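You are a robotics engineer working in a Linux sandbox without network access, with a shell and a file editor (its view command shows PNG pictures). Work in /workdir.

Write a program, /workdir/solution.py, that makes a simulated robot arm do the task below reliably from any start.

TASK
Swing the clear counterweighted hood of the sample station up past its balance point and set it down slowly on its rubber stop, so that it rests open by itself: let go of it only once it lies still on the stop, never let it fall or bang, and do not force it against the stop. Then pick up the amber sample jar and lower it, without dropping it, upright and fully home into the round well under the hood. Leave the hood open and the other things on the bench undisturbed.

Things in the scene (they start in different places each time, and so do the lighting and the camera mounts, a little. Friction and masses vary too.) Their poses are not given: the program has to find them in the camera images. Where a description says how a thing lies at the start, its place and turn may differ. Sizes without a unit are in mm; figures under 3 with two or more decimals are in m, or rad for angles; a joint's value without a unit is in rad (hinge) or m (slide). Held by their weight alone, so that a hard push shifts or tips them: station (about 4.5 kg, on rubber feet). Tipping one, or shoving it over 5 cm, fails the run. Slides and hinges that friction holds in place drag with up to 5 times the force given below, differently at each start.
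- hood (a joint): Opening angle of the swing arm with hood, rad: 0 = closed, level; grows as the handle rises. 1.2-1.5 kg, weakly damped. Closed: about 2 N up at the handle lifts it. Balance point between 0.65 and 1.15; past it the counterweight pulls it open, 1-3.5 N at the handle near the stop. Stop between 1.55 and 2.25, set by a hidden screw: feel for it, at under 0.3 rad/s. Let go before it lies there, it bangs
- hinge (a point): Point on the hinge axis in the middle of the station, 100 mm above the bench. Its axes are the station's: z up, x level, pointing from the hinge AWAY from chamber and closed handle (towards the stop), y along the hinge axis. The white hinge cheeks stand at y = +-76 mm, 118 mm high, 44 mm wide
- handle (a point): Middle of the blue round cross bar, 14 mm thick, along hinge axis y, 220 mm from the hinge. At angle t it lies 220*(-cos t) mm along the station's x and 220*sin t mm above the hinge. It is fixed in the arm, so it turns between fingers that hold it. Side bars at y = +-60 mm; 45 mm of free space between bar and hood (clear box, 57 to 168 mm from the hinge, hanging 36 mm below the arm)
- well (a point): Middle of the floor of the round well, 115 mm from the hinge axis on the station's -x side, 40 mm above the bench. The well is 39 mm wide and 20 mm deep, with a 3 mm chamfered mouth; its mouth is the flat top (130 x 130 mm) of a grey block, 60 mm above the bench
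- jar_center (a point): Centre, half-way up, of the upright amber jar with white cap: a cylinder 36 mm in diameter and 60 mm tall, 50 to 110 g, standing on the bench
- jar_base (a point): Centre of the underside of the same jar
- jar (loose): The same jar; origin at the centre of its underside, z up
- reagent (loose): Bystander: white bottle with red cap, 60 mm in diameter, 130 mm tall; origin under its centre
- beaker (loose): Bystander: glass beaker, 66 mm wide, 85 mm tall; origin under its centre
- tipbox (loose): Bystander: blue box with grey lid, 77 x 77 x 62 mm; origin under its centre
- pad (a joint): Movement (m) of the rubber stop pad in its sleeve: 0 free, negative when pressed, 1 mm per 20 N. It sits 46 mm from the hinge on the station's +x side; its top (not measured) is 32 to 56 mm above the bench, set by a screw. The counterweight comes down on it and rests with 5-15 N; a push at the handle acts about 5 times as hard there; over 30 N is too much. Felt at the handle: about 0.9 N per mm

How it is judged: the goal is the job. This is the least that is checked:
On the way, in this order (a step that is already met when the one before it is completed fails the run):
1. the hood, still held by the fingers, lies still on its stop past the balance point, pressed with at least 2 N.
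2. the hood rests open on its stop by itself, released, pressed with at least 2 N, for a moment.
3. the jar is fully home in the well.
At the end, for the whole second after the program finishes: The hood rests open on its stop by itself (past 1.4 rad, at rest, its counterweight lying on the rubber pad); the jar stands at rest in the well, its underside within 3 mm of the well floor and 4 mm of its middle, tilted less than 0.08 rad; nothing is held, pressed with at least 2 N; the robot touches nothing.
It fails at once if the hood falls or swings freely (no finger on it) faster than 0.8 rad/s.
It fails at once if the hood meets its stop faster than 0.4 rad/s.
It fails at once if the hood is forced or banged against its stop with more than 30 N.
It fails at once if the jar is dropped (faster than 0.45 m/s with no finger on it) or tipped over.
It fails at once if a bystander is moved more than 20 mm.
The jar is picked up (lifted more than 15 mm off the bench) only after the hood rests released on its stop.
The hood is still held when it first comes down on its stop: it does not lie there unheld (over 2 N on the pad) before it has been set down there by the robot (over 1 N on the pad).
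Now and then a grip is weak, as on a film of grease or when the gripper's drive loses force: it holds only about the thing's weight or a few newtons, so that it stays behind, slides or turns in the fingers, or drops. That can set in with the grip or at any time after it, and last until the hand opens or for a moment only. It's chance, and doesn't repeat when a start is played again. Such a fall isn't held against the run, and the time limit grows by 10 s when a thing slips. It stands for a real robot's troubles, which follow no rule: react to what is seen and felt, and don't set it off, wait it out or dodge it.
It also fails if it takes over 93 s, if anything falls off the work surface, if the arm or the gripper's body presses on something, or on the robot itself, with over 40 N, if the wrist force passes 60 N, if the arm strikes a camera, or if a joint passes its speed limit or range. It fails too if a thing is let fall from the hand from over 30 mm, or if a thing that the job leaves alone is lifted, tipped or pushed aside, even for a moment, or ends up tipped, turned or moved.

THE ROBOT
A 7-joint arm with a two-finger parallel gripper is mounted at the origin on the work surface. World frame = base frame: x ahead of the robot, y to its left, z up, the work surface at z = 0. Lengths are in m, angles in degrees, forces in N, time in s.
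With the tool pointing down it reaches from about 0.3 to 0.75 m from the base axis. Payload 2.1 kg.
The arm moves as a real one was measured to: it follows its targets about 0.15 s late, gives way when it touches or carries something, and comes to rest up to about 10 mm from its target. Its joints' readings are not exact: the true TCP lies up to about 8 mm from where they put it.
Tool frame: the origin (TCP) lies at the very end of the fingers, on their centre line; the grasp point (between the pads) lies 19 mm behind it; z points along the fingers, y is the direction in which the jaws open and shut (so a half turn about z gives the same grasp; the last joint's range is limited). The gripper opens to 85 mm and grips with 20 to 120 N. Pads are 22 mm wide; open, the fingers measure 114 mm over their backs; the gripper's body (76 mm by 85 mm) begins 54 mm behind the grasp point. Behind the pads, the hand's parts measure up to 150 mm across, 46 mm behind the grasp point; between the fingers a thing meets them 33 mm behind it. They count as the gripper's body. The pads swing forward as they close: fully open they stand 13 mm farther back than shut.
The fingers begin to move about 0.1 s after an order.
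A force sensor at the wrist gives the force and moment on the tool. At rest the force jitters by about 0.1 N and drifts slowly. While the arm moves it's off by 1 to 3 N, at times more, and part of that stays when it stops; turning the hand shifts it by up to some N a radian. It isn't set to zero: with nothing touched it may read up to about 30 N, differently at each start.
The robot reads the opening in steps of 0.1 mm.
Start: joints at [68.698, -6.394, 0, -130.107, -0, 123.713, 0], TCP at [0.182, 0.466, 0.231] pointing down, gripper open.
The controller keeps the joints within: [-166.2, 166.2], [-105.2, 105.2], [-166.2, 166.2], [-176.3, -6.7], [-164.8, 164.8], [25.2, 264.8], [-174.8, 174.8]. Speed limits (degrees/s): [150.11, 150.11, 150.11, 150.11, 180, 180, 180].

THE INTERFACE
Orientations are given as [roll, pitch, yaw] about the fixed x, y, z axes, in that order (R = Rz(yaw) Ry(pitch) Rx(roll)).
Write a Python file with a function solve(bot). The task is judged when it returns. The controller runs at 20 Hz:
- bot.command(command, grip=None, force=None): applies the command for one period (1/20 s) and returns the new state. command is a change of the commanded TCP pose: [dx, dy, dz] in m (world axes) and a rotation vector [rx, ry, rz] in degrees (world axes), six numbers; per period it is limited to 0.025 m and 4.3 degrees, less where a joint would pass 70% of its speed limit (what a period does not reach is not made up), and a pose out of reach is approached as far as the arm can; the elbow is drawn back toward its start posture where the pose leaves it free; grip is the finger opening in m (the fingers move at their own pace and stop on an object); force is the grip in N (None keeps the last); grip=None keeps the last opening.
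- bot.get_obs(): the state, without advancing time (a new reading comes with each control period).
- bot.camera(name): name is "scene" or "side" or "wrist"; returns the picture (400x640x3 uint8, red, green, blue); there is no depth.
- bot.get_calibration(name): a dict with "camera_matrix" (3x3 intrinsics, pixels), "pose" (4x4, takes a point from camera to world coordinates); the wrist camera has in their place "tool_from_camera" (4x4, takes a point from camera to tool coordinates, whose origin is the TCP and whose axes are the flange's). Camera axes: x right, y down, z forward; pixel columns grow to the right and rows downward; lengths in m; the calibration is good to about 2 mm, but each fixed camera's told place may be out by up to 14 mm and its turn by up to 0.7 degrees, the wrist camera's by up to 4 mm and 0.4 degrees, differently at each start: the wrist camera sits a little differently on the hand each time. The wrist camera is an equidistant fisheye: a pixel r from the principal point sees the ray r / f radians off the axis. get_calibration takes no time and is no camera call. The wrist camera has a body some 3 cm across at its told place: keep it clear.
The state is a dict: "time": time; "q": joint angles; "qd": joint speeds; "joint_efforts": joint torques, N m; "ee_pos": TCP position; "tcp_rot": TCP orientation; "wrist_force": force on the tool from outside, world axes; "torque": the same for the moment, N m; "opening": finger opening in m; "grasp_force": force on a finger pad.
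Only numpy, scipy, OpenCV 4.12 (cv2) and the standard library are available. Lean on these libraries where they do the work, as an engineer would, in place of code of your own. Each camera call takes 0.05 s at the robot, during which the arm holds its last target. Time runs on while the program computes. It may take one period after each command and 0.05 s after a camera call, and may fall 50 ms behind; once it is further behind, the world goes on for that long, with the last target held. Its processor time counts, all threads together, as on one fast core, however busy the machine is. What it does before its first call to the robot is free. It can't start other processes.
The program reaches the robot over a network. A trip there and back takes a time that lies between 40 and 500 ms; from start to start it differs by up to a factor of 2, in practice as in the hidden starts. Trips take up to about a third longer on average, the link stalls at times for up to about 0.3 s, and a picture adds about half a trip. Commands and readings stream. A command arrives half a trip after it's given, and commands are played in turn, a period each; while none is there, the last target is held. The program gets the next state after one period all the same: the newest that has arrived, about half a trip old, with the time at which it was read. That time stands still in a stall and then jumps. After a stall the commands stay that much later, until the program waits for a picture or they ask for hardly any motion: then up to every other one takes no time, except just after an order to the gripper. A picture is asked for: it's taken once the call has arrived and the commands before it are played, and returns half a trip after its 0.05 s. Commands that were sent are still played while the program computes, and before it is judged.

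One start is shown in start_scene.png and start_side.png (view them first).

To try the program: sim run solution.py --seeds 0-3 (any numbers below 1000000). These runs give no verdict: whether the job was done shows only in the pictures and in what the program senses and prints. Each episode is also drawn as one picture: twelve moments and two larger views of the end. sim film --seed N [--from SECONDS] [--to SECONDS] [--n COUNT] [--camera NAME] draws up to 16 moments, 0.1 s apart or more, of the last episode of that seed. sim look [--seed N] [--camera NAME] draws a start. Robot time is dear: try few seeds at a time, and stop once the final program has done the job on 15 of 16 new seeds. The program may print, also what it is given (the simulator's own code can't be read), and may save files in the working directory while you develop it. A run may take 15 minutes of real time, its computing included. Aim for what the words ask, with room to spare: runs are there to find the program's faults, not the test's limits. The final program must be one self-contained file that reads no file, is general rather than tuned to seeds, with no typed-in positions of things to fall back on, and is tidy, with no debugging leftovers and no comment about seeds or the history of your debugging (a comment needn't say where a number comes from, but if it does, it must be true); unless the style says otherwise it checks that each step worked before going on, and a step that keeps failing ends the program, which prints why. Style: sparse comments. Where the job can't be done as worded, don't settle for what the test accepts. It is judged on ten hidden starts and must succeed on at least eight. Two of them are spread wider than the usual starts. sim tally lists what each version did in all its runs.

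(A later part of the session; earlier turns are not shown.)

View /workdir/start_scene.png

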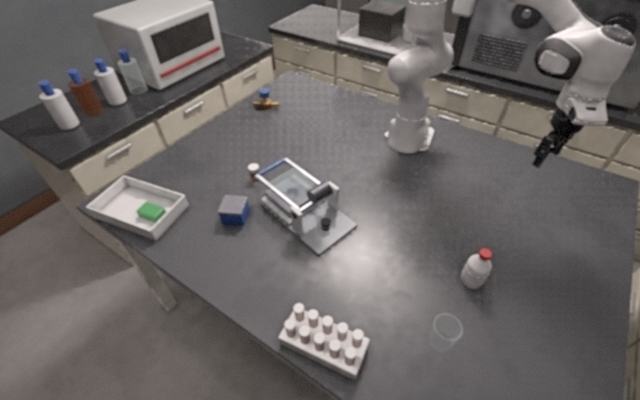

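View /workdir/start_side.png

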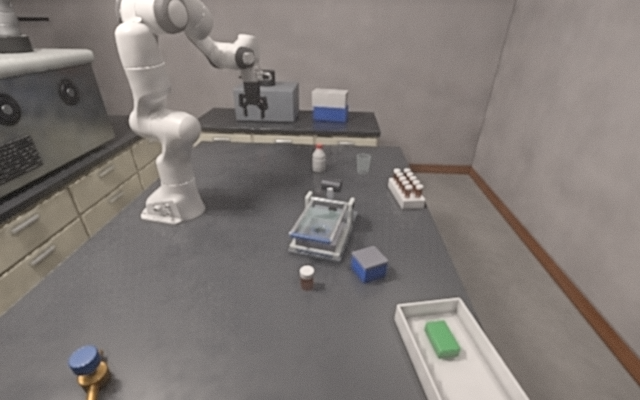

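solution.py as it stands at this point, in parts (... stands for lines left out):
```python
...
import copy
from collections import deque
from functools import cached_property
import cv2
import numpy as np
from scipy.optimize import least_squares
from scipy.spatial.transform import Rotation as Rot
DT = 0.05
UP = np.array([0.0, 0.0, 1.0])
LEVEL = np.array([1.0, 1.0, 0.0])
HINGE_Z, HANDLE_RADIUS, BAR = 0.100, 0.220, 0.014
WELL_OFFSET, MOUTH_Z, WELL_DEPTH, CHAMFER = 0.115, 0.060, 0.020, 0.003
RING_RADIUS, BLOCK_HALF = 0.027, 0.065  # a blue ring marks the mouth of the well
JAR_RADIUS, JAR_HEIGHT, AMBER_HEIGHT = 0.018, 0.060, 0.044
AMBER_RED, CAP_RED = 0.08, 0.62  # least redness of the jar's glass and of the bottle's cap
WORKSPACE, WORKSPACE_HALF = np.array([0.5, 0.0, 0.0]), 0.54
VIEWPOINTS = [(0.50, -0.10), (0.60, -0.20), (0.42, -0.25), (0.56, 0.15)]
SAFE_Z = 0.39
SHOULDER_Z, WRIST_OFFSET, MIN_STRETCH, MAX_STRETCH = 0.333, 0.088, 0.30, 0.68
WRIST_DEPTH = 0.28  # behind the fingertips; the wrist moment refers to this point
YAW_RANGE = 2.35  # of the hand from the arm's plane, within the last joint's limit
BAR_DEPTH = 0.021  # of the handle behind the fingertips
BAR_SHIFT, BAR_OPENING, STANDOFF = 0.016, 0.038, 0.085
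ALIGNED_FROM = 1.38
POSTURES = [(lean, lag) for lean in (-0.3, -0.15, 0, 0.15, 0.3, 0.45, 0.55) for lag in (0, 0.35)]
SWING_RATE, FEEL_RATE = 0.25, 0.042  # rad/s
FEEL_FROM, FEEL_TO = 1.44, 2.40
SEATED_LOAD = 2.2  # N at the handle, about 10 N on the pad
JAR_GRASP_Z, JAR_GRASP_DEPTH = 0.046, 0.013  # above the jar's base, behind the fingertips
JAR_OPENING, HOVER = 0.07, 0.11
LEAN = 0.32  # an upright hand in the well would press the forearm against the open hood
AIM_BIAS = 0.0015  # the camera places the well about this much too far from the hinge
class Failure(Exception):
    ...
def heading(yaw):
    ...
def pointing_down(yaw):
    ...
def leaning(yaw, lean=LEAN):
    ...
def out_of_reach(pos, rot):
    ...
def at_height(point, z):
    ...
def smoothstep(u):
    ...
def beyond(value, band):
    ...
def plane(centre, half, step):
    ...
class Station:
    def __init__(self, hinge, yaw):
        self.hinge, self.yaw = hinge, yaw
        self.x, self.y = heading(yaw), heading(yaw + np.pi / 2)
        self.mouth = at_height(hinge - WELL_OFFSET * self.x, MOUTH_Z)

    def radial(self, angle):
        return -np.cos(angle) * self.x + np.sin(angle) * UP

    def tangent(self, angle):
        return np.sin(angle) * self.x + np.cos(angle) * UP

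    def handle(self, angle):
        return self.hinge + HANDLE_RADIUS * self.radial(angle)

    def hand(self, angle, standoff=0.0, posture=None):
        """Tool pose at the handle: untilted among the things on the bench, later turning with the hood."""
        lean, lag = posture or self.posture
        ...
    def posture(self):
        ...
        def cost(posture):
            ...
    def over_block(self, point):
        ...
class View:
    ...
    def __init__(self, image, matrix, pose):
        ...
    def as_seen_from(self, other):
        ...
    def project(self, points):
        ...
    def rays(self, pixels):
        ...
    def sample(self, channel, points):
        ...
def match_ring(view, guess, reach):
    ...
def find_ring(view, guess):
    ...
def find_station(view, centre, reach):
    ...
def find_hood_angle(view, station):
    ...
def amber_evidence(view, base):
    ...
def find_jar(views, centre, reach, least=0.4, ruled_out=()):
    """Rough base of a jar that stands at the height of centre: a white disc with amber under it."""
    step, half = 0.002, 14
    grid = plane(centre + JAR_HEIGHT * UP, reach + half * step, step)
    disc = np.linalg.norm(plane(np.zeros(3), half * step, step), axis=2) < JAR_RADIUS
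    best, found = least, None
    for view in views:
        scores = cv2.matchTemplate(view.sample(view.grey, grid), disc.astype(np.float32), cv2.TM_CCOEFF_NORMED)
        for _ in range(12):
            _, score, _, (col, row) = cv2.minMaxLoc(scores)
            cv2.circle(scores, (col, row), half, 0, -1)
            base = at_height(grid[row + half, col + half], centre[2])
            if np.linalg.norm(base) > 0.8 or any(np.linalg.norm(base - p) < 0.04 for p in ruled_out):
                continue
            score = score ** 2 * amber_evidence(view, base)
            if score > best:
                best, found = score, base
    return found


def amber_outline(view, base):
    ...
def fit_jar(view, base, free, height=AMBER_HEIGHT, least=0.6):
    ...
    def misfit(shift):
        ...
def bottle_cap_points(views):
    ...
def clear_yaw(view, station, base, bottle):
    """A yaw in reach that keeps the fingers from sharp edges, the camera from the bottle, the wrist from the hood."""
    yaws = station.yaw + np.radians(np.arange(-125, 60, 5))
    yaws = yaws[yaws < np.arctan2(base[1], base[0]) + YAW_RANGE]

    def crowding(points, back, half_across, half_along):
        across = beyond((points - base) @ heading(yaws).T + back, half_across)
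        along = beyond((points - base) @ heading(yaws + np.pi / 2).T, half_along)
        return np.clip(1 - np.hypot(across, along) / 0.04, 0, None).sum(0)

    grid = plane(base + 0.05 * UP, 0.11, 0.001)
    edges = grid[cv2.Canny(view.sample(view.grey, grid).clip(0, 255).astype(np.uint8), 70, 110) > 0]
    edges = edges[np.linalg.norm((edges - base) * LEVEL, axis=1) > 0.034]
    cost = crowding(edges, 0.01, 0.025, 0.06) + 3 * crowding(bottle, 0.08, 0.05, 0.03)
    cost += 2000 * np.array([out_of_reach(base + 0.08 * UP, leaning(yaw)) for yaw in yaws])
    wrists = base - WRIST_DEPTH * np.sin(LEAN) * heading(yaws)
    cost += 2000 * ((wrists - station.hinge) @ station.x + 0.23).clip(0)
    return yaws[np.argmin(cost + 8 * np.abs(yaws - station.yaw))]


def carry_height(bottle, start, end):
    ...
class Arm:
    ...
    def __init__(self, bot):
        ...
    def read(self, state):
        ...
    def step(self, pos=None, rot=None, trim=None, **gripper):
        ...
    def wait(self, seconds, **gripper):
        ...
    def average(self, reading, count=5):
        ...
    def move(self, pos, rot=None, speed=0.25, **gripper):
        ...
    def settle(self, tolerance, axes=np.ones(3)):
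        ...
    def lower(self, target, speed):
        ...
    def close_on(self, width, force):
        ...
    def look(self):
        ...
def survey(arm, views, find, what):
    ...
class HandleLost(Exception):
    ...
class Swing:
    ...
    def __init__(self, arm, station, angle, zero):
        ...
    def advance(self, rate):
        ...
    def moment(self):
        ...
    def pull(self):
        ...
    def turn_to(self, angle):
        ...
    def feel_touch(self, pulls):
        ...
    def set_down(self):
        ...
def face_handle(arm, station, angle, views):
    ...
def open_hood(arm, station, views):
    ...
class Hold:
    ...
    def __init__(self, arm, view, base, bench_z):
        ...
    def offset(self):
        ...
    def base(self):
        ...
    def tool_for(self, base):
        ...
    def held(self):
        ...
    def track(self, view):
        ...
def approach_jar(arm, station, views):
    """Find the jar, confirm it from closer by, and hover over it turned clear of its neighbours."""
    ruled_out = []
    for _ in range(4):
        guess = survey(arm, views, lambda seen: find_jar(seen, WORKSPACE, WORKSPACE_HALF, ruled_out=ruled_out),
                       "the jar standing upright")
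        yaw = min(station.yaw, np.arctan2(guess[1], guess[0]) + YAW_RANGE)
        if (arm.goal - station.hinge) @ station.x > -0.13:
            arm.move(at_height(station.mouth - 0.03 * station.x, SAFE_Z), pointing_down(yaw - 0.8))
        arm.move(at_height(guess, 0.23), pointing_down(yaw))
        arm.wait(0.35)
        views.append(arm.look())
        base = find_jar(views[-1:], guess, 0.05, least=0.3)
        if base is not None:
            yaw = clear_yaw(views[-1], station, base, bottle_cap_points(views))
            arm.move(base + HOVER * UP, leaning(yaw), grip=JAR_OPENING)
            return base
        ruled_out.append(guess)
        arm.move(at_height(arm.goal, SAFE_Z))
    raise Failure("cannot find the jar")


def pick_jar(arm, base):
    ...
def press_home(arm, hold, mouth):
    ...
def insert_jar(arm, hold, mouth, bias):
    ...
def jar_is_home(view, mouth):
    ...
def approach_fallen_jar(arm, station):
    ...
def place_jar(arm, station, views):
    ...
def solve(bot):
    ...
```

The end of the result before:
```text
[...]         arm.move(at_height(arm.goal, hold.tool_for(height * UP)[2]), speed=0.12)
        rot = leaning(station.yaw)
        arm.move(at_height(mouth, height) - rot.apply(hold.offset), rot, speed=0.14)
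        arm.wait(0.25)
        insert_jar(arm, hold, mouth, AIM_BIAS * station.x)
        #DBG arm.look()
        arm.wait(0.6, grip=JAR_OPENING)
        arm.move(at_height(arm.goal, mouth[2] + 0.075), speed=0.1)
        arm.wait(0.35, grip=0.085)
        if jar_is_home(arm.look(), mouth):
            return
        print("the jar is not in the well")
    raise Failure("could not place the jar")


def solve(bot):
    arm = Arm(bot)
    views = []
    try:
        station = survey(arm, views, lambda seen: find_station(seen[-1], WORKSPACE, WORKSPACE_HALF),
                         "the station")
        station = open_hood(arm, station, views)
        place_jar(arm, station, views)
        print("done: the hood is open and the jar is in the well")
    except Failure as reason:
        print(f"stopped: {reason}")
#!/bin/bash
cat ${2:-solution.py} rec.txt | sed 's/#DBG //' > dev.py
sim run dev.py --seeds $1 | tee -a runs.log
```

```bash
cd /workdir && python3 - <<'E'
s=open('work.py').read()
def rep(a,b):
    global s
    assert s.count(a)==1,a
    s=s.replace(a,b)
rep('''    def tangent(self, angle):
        return np.sin(angle) * self.x + np.cos(angle) * UP

''','')
rep('''    disc = np.linalg.norm(plane(np.zeros(3), half * step, step), axis=2) < JAR_RADIUS
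''','''    disc = np.float32(np.linalg.norm(plane(np.zeros(3), half * step, step), axis=2) < JAR_RADIUS)
''')
rep('disc.astype(np.float32), cv2','disc, cv2')
rep('"""A yaw in reach that keeps the fingers from sharp edges, the camera from the bottle, the wrist from the hood."""','"""A yaw in reach: fingers clear of visible edges, camera of the bottle, wrist of the hood."""')
rep('''    ruled_out = []
    for _ in range(4):
        guess = survey(arm, views, lambda seen: find_jar(seen, WORKSPACE, WORKSPACE_HALF, ruled_out=ruled_out),
                       "the jar standing upright")
''','''    ruled_out = []
    for _ in range(4):
        guess = survey(arm, views,
                       lambda seen: find_jar(seen, WORKSPACE, WORKSPACE_HALF, ruled_out=ruled_out),
                       "the jar standing upright")
''')
open('work.py','w').write(s)
E
grep -v '#DBG' work.py > solution.py; awk 'length>110' solution.py; sed -n 325,410p solution.py; grep -n tangent solution.py; python3 -m pyflakes solution.py 2>&1 | head; sim --help | head -30
```

```bash
cd /workdir && sim run solution.py --seeds 100-103 | tee -a final.log; ls -t pics | head
```

```text

    def __init__(self, bot):
        self.bot = bot
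        self.lens = bot.get_calibration("wrist")
        self.time = None
        self.read(bot.get_obs())
        self.goal, self.goal_rot = self.pos, self.rot
        self.trail = deque([self.goal], maxlen=6)  # the oldest is where the lagging arm is due

    def read(self, state):
        self.fresh, self.time = state["time"] != self.time, state["time"]
        self.pos = np.array(state["ee_pos"])
        self.rot = Rot.from_euler("xyz", state["tcp_rot"], degrees=True)
        self.force, self.torque = np.array(state["wrist_force"]), np.array(state["torque"])
        self.opening = state["opening"]

    def step(self, pos=None, rot=None, trim=None, **gripper):
        pos = self.goal if pos is None else pos
        rot = self.goal_rot if rot is None else rot
        shift, turn = pos - self.goal, (rot * self.goal_rot.inv()).as_rotvec()
        if trim is not None and self.fresh:
            shift = shift + 0.1 * trim * np.clip(self.trail[0] - self.pos, -0.008, 0.008)
            turn = turn + 0.05 * (self.goal_rot * self.rot.inv()).as_rotvec()
        self.goal, self.goal_rot = pos, rot
        self.trail.append(pos)
        self.read(self.bot.command(np.r_[shift, np.degrees(turn)], **gripper))

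    def wait(self, seconds, **gripper):
        self.step(**gripper)
        for _ in range(round(seconds / DT) - 1):
            self.step()

    def average(self, reading, count=5):
        values = []
        while len(values) < count:
            self.step()
            if self.fresh:
                values.append(reading())
        return np.mean(values, axis=0)

    def move(self, pos, rot=None, speed=0.25, **gripper):
        start, start_rot = self.goal, self.goal_rot
        turn = np.zeros(3) if rot is None else (rot * start_rot.inv()).as_rotvec()
        distance = np.linalg.norm(pos - start)
        count = 2 + int(max(distance / speed, 2.5 * distance ** 0.5, np.linalg.norm(turn) / 0.8) / DT)
        for u in smoothstep(np.arange(1, count + 1) / count):
            self.step(start + u * (pos - start), Rot.from_rotvec(u * turn) * start_rot, **gripper)
            gripper = {}

    def settle(self, tolerance, axes=np.ones(3)):
        self.wait(0.2)
        for _ in range(30):
            before = self.pos
            self.step(trim=axes)
            still = self.fresh and np.linalg.norm(self.pos - before) < 0.0004
            if still and np.linalg.norm((self.goal - self.pos) * axes) < tolerance:
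                break

    def lower(self, target, speed):
        """Descend without ever reversing, since a reversal throws the arm sideways. False if blocked."""
        rest, rate, unsent = self.force, 0.0, self.pos[2] - target[2]
        for _ in range(200):
            gap = self.pos[2] - target[2]
            blocked = self.force[2] - rest[2] > 10
            if gap < 0.002 or blocked:
                break
            rate = min(rate + 0.015, speed, 0.004 + 1.8 * gap, 0.008 + 3 * unsent) * self.fresh
            unsent = max(0.0, unsent - rate * DT)
            sideways = np.clip(target - self.goal, -0.002, 0.002) * LEVEL
            self.step(self.goal + sideways - rate * DT * UP, trim=LEVEL)
        self.goal = at_height(self.goal, self.pos[2])
        return gap < 0.002

    def close_on(self, width, force):
        """Close gently; True if something of about that width is held."""
        for grip in np.arange(self.opening, width - 0.004, -0.0025):
            self.step(trim=LEVEL, grip=grip, force=force)
        self.wait(0.45, grip=0.0)
        return abs(self.average(lambda: self.opening, 2) - width) < 0.005

    def look(self):
        image = self.bot.camera("wrist")
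        self.read(self.bot.get_obs())
        if np.linalg.norm(self.goal - self.pos) > 0.03:  # the goal was out of reach
            self.goal, self.goal_rot = self.pos, self.rot
        tool = np.eye(4)
usage: sim [-h] {run,look,film,tally} ...

positional arguments:
  {run,look,film,tally}

options:
  -h, --help            show this help message and exit
```

```text
seed 100: ran (48.98 s, 0.07 s of it while the program computed)
  peaks (forces smoothed over 0.04 s; joint_speed as a share of its limit): {'wrist_N': 8.74, 'joint_speed': 0.47}
  printed:
    done: the hood is open and the jar is in the well
seed 101: ran (60.47 s, 0.06 s of it while the program computed)
  peaks (forces smoothed over 0.04 s; joint_speed as a share of its limit): {'wrist_N': 8.22, 'joint_speed': 0.51}
  printed:
    done: the hood is open and the jar is in the well
seed 102: ran (53.95 s, 0.17 s of it while the program computed)
  peaks (forces smoothed over 0.04 s; joint_speed as a share of its limit): {'wrist_N': 11.28, 'joint_speed': 0.5}
  printed:
    done: the hood is open and the jar is in the well
seed 103: ran (50.28 s, 0.08 s of it while the program computed)
  peaks (forces smoothed over 0.04 s; joint_speed as a share of its limit): {'wrist_N': 7.88, 'joint_speed': 0.45}
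  printed:
    done: the hood is open and the jar is in the well
seed 100 drawn, picture: /workdir/pics/film_42_100.png
seed 101 drawn, picture: /workdir/pics/film_42_101.png
seed 102 drawn, picture: /workdir/pics/film_42_102.png
seed 103 drawn, picture: /workdir/pics/film_42_103.png
4 run
film_42_103.png
film_42_102.png
film_42_101.png
film_42_100.png
film_38_32.png
film_37_31.png
film_36_30.png
film_35_27.png
part_2_27.png
film_34_29.png
```

View /workdir/pics/film_42_100.png

View /workdir/pics/film_42_101.png

View /workdir/pics/film_42_102.png

View /workdir/pics/film_42_103.png

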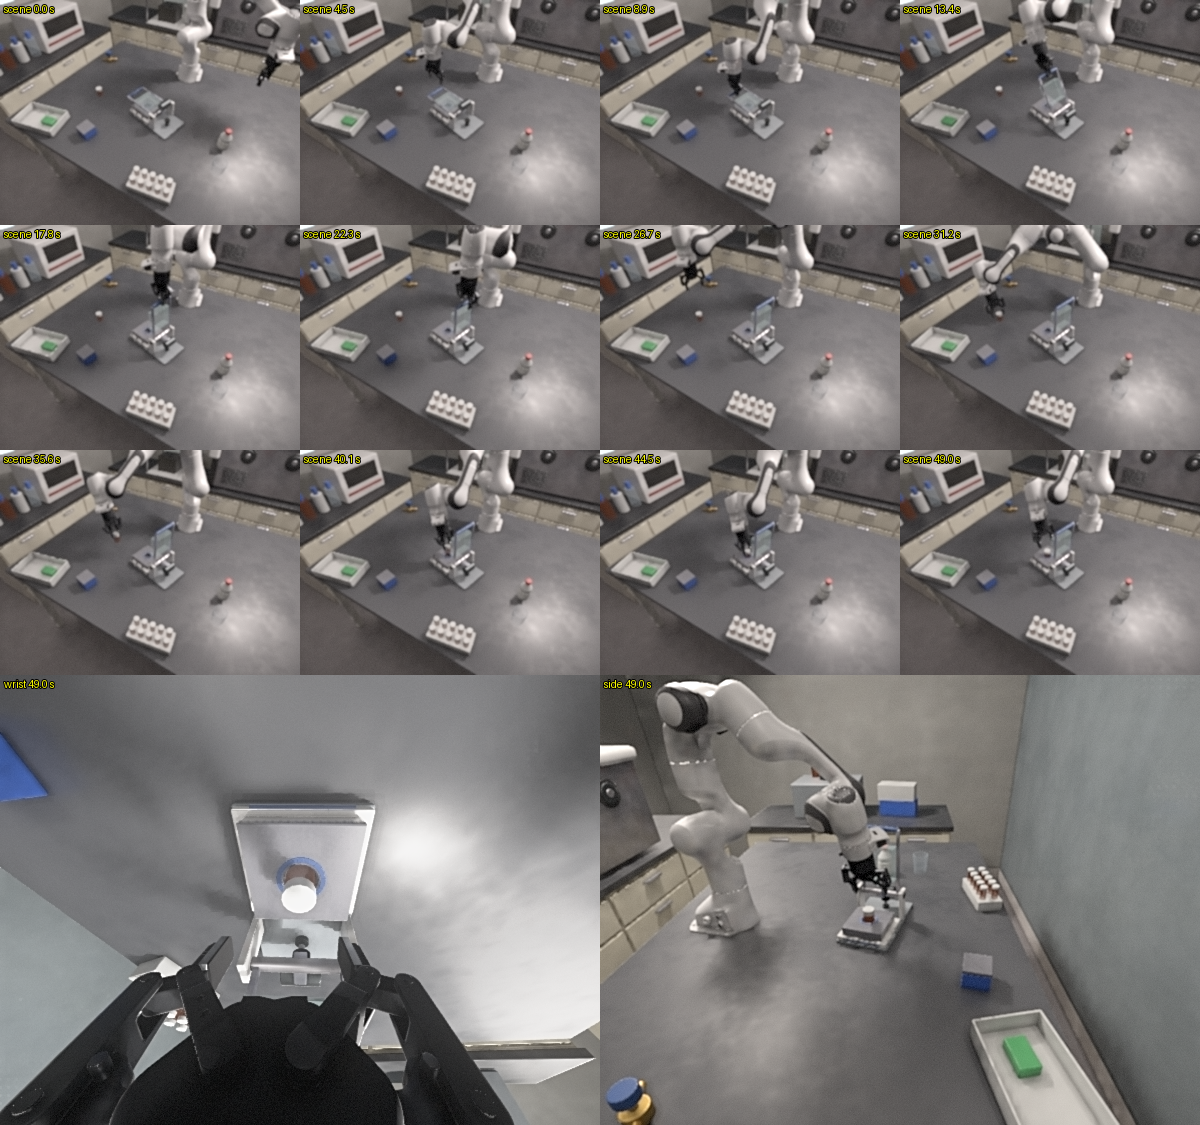

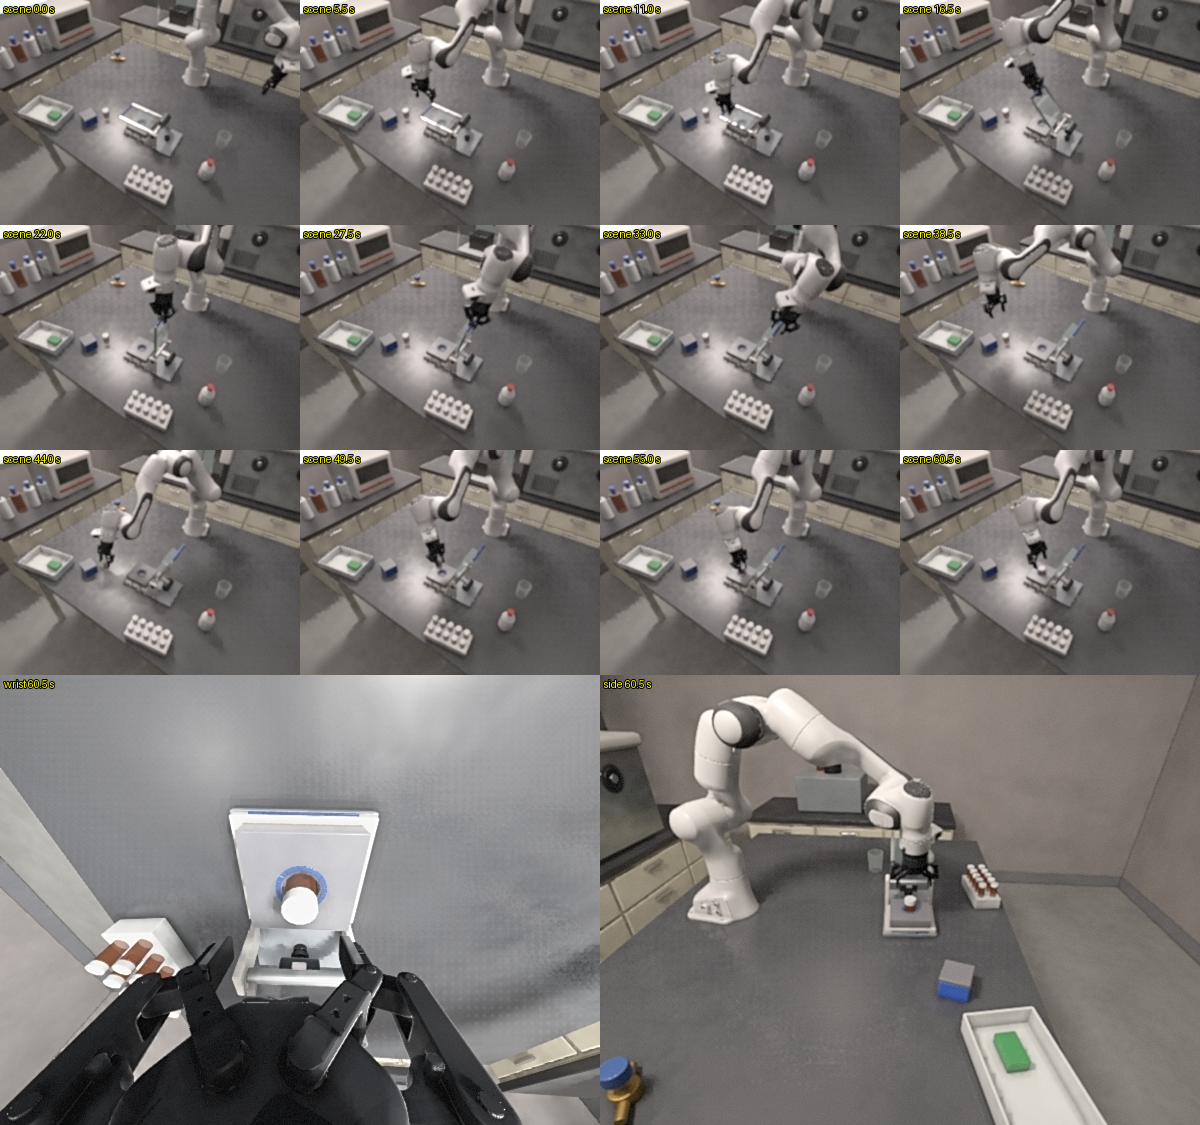

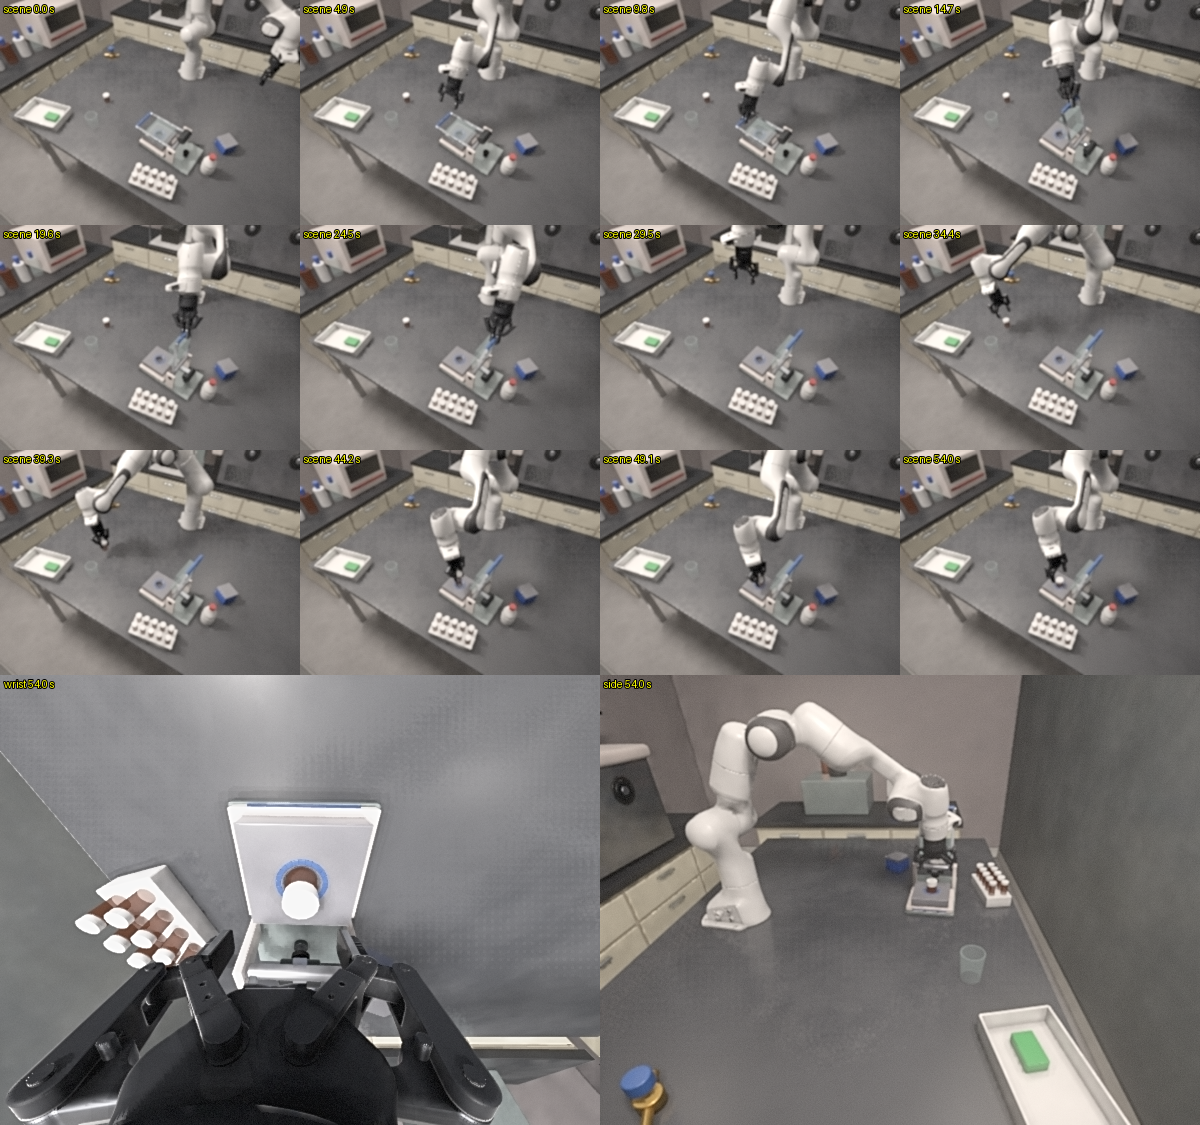

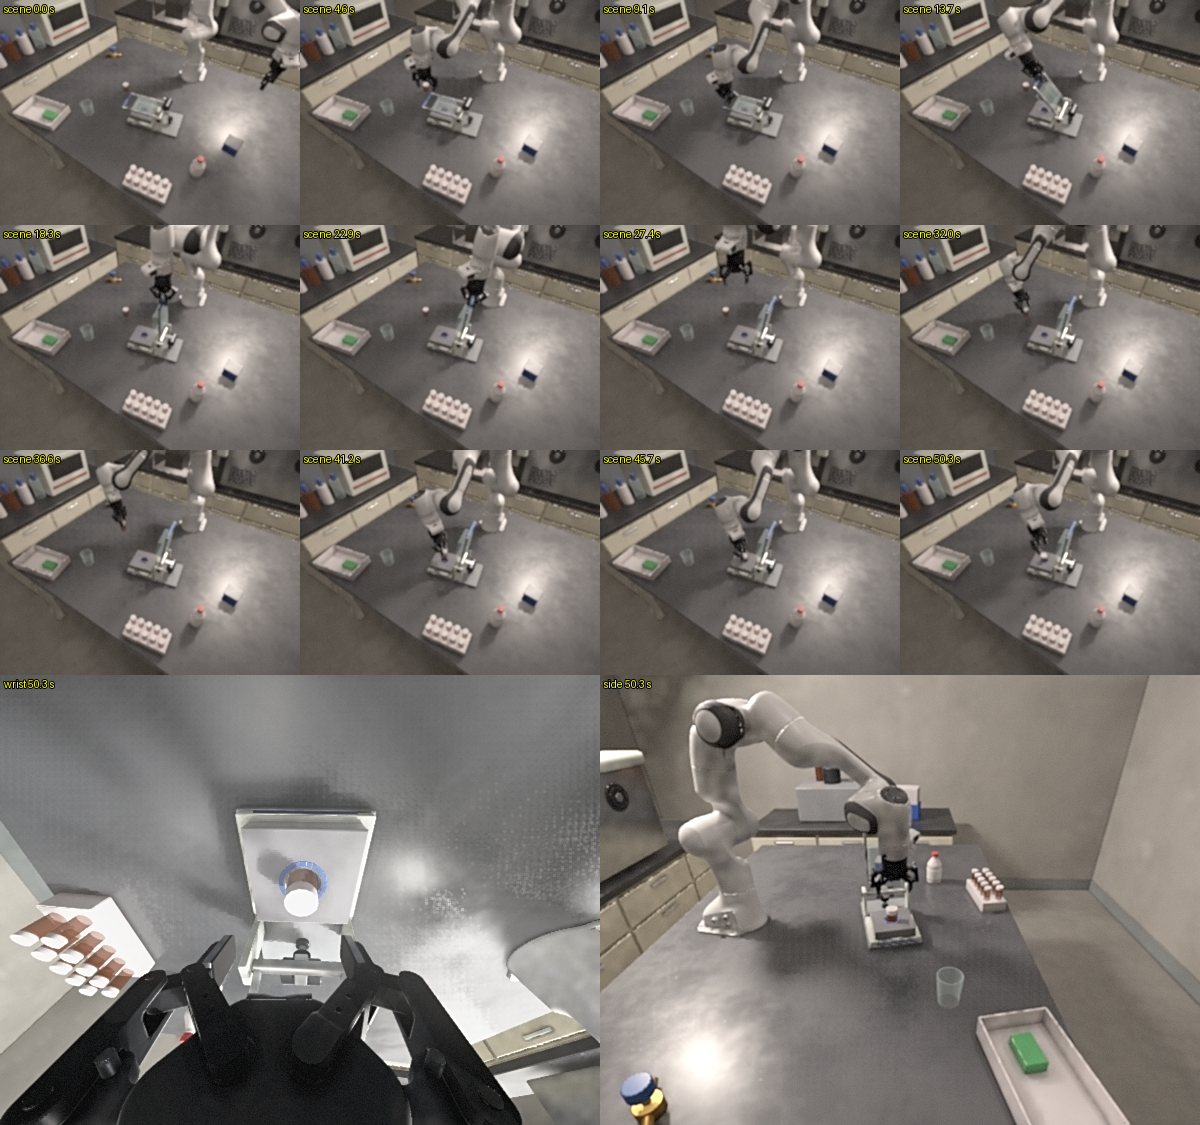

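```bash
cd /workdir && sim run solution.py --seeds 104-107 | tee -a final.log
```

```text
seed 104: ran (53.24 s, 0.07 s of it while the program computed)
  peaks (forces smoothed over 0.04 s; joint_speed as a share of its limit): {'wrist_N': 10.15, 'joint_speed': 0.43}
  printed:
    done: the hood is open and the jar is in the well
seed 105: ran (55.19 s, 0.05 s of it while the program computed)
  peaks (forces smoothed over 0.04 s; joint_speed as a share of its limit): {'wrist_N': 9.8, 'joint_speed': 0.43}
  printed:
    done: the hood is open and the jar is in the well
seed 106: ran (35.68 s, 0.07 s of it while the program computed)
  peaks (forces smoothed over 0.04 s; joint_speed as a share of its limit): {'wrist_N': 9.24, 'joint_speed': 0.49}
  printed:
    stopped: cannot get a firm grip on the jar
seed 107: ran (60.0 s, 0.07 s of it while the program computed)
  peaks (forces smoothed over 0.04 s; joint_speed as a share of its limit): {'wrist_N': 8.63, 'joint_speed': 0.53}
  printed:
    done: the hood is open and the jar is in the well
seed 104 drawn, picture: /workdir/pics/film_46_104.png
seed 105 drawn, picture: /workdir/pics/film_46_105.png
seed 106 drawn, picture: /workdir/pics/film_46_106.png
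seed 107 drawn, picture: /workdir/pics/film_46_107.png
4 run
```

View /workdir/pics/film_46_106.png

```bash
cd /workdir && cat rec.txt off.py; sed -n 1,40p an.py
```

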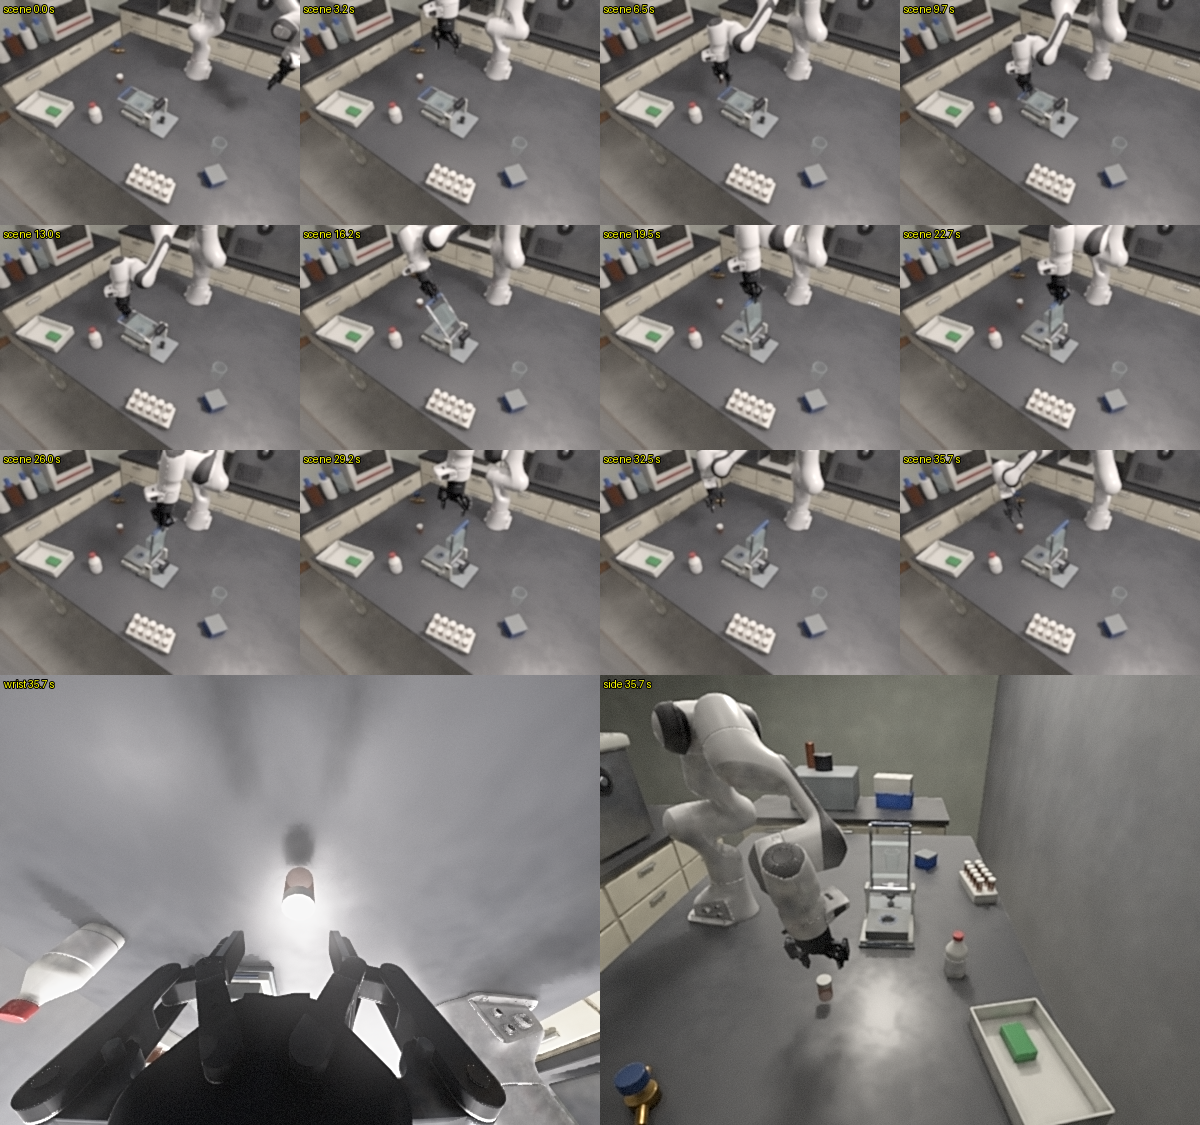

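```text


# ---- development recorder ----
import pickle as _pk, traceback as _tb
_solve = solve
class _Rec:
    def __init__(s, b): s.b=b; s.log=[]; s.shots=[]; s.cal={n:b.get_calibration(n) for n in('scene','side','wrist')}
    def command(s, c, grip=None, force=None):
        o=s.b.command(c, grip=grip, force=force); s.log.append((np.array(c),grip,o)); return o
    def get_obs(s): return s.b.get_obs()
    def get_calibration(s,n): return s.b.get_calibration(n)
    def camera(s,n):
        im=s.b.camera(n); s.shots.append((n,im,s.b.get_obs())); return im
DBG=[];INS=[]
def solve(bot):
    np.set_printoptions(precision=4,suppress=True,linewidth=160)
    r=_Rec(bot)
    try: _solve(r)
    except Exception: print(_tb.format_exc())
    tag='%06d'%int(abs(r.cal['scene']['pose'][0,3])*1e8%1e6)
    print('tag',tag)
    _pk.dump(dict(log=r.log,shots=r.shots,cal=r.cal,dbg=DBG,ins=INS),open('/workdir/d/%s.pkl'%tag,'wb'))
import pickle,numpy as np,cv2
from scipy.spatial.transform import Rotation as Rot
np.set_printoptions(precision=4,suppress=True,linewidth=170)
def load(tag): return pickle.load(open(f'd/{tag}.pkl','rb'))
def views(D,View):
    out=[]
    for n,im,s in D['shots']:
        c=D['cal'][n]
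        if n=='wrist':
            T=np.eye(4);T[:3,:3]=Rot.from_euler('xyz',s['tcp_rot'],degrees=True).as_matrix();T[:3,3]=s['ee_pos']
            v=View(im,c['camera_matrix'],T@c['tool_from_camera'],True)
        else: v=View(im,c['camera_matrix'],c['pose'],False)
        v.s=s;v.name=n;out.append(v)
    return out
import sys
from off import *
from plot import plot
def ins(tags):
    P=[]
    for tag in tags:
        D=load(tag);a=np.array(D['ins']);plot(a[:,0],[(tag+' F',a[:,1:4]),('xy err, height/5',np.c_[a[:,4:6],a[:,6]/5])],H=220);P.append(cv2.imread('m.png'))
    cv2.imwrite('m.png',np.vstack(P))
def swing(tags):
    P=[]
    for tag in tags:
        D=load(tag);a=np.array(D['dbg']);a[:,2:4]-=a[-12,2:4];plot(a[:,0],[(tag+' pull moment strain',a[:,2:6].clip(-10,10)),('angle*10 opening grasp',a[:,[1,6,7]]*[10,1000,1])],H=220);P.append(cv2.imread('m.png'))
    cv2.imwrite('m.png',np.vstack(P))
def shots(tag,idx=None,fn='m2.png'):
    S=load(tag)['shots'];ims=[]
    for i,s in enumerate(S):
        if idx is None or i in idx:
            im=cv2.resize(s[1],(480,300),interpolation=cv2.INTER_AREA);cv2.putText(im,'%d %.1f'%(i,s[2]['time']),(5,20),0,.6,(255,255,0),2);ims.append(im)
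    while len(ims)%4: ims.append(ims[0]*0)
    cv2.imwrite(fn,np.vstack([np.hstack(ims[i:i+4]) for i in range(0,len(ims),4)])[...,::-1])
```

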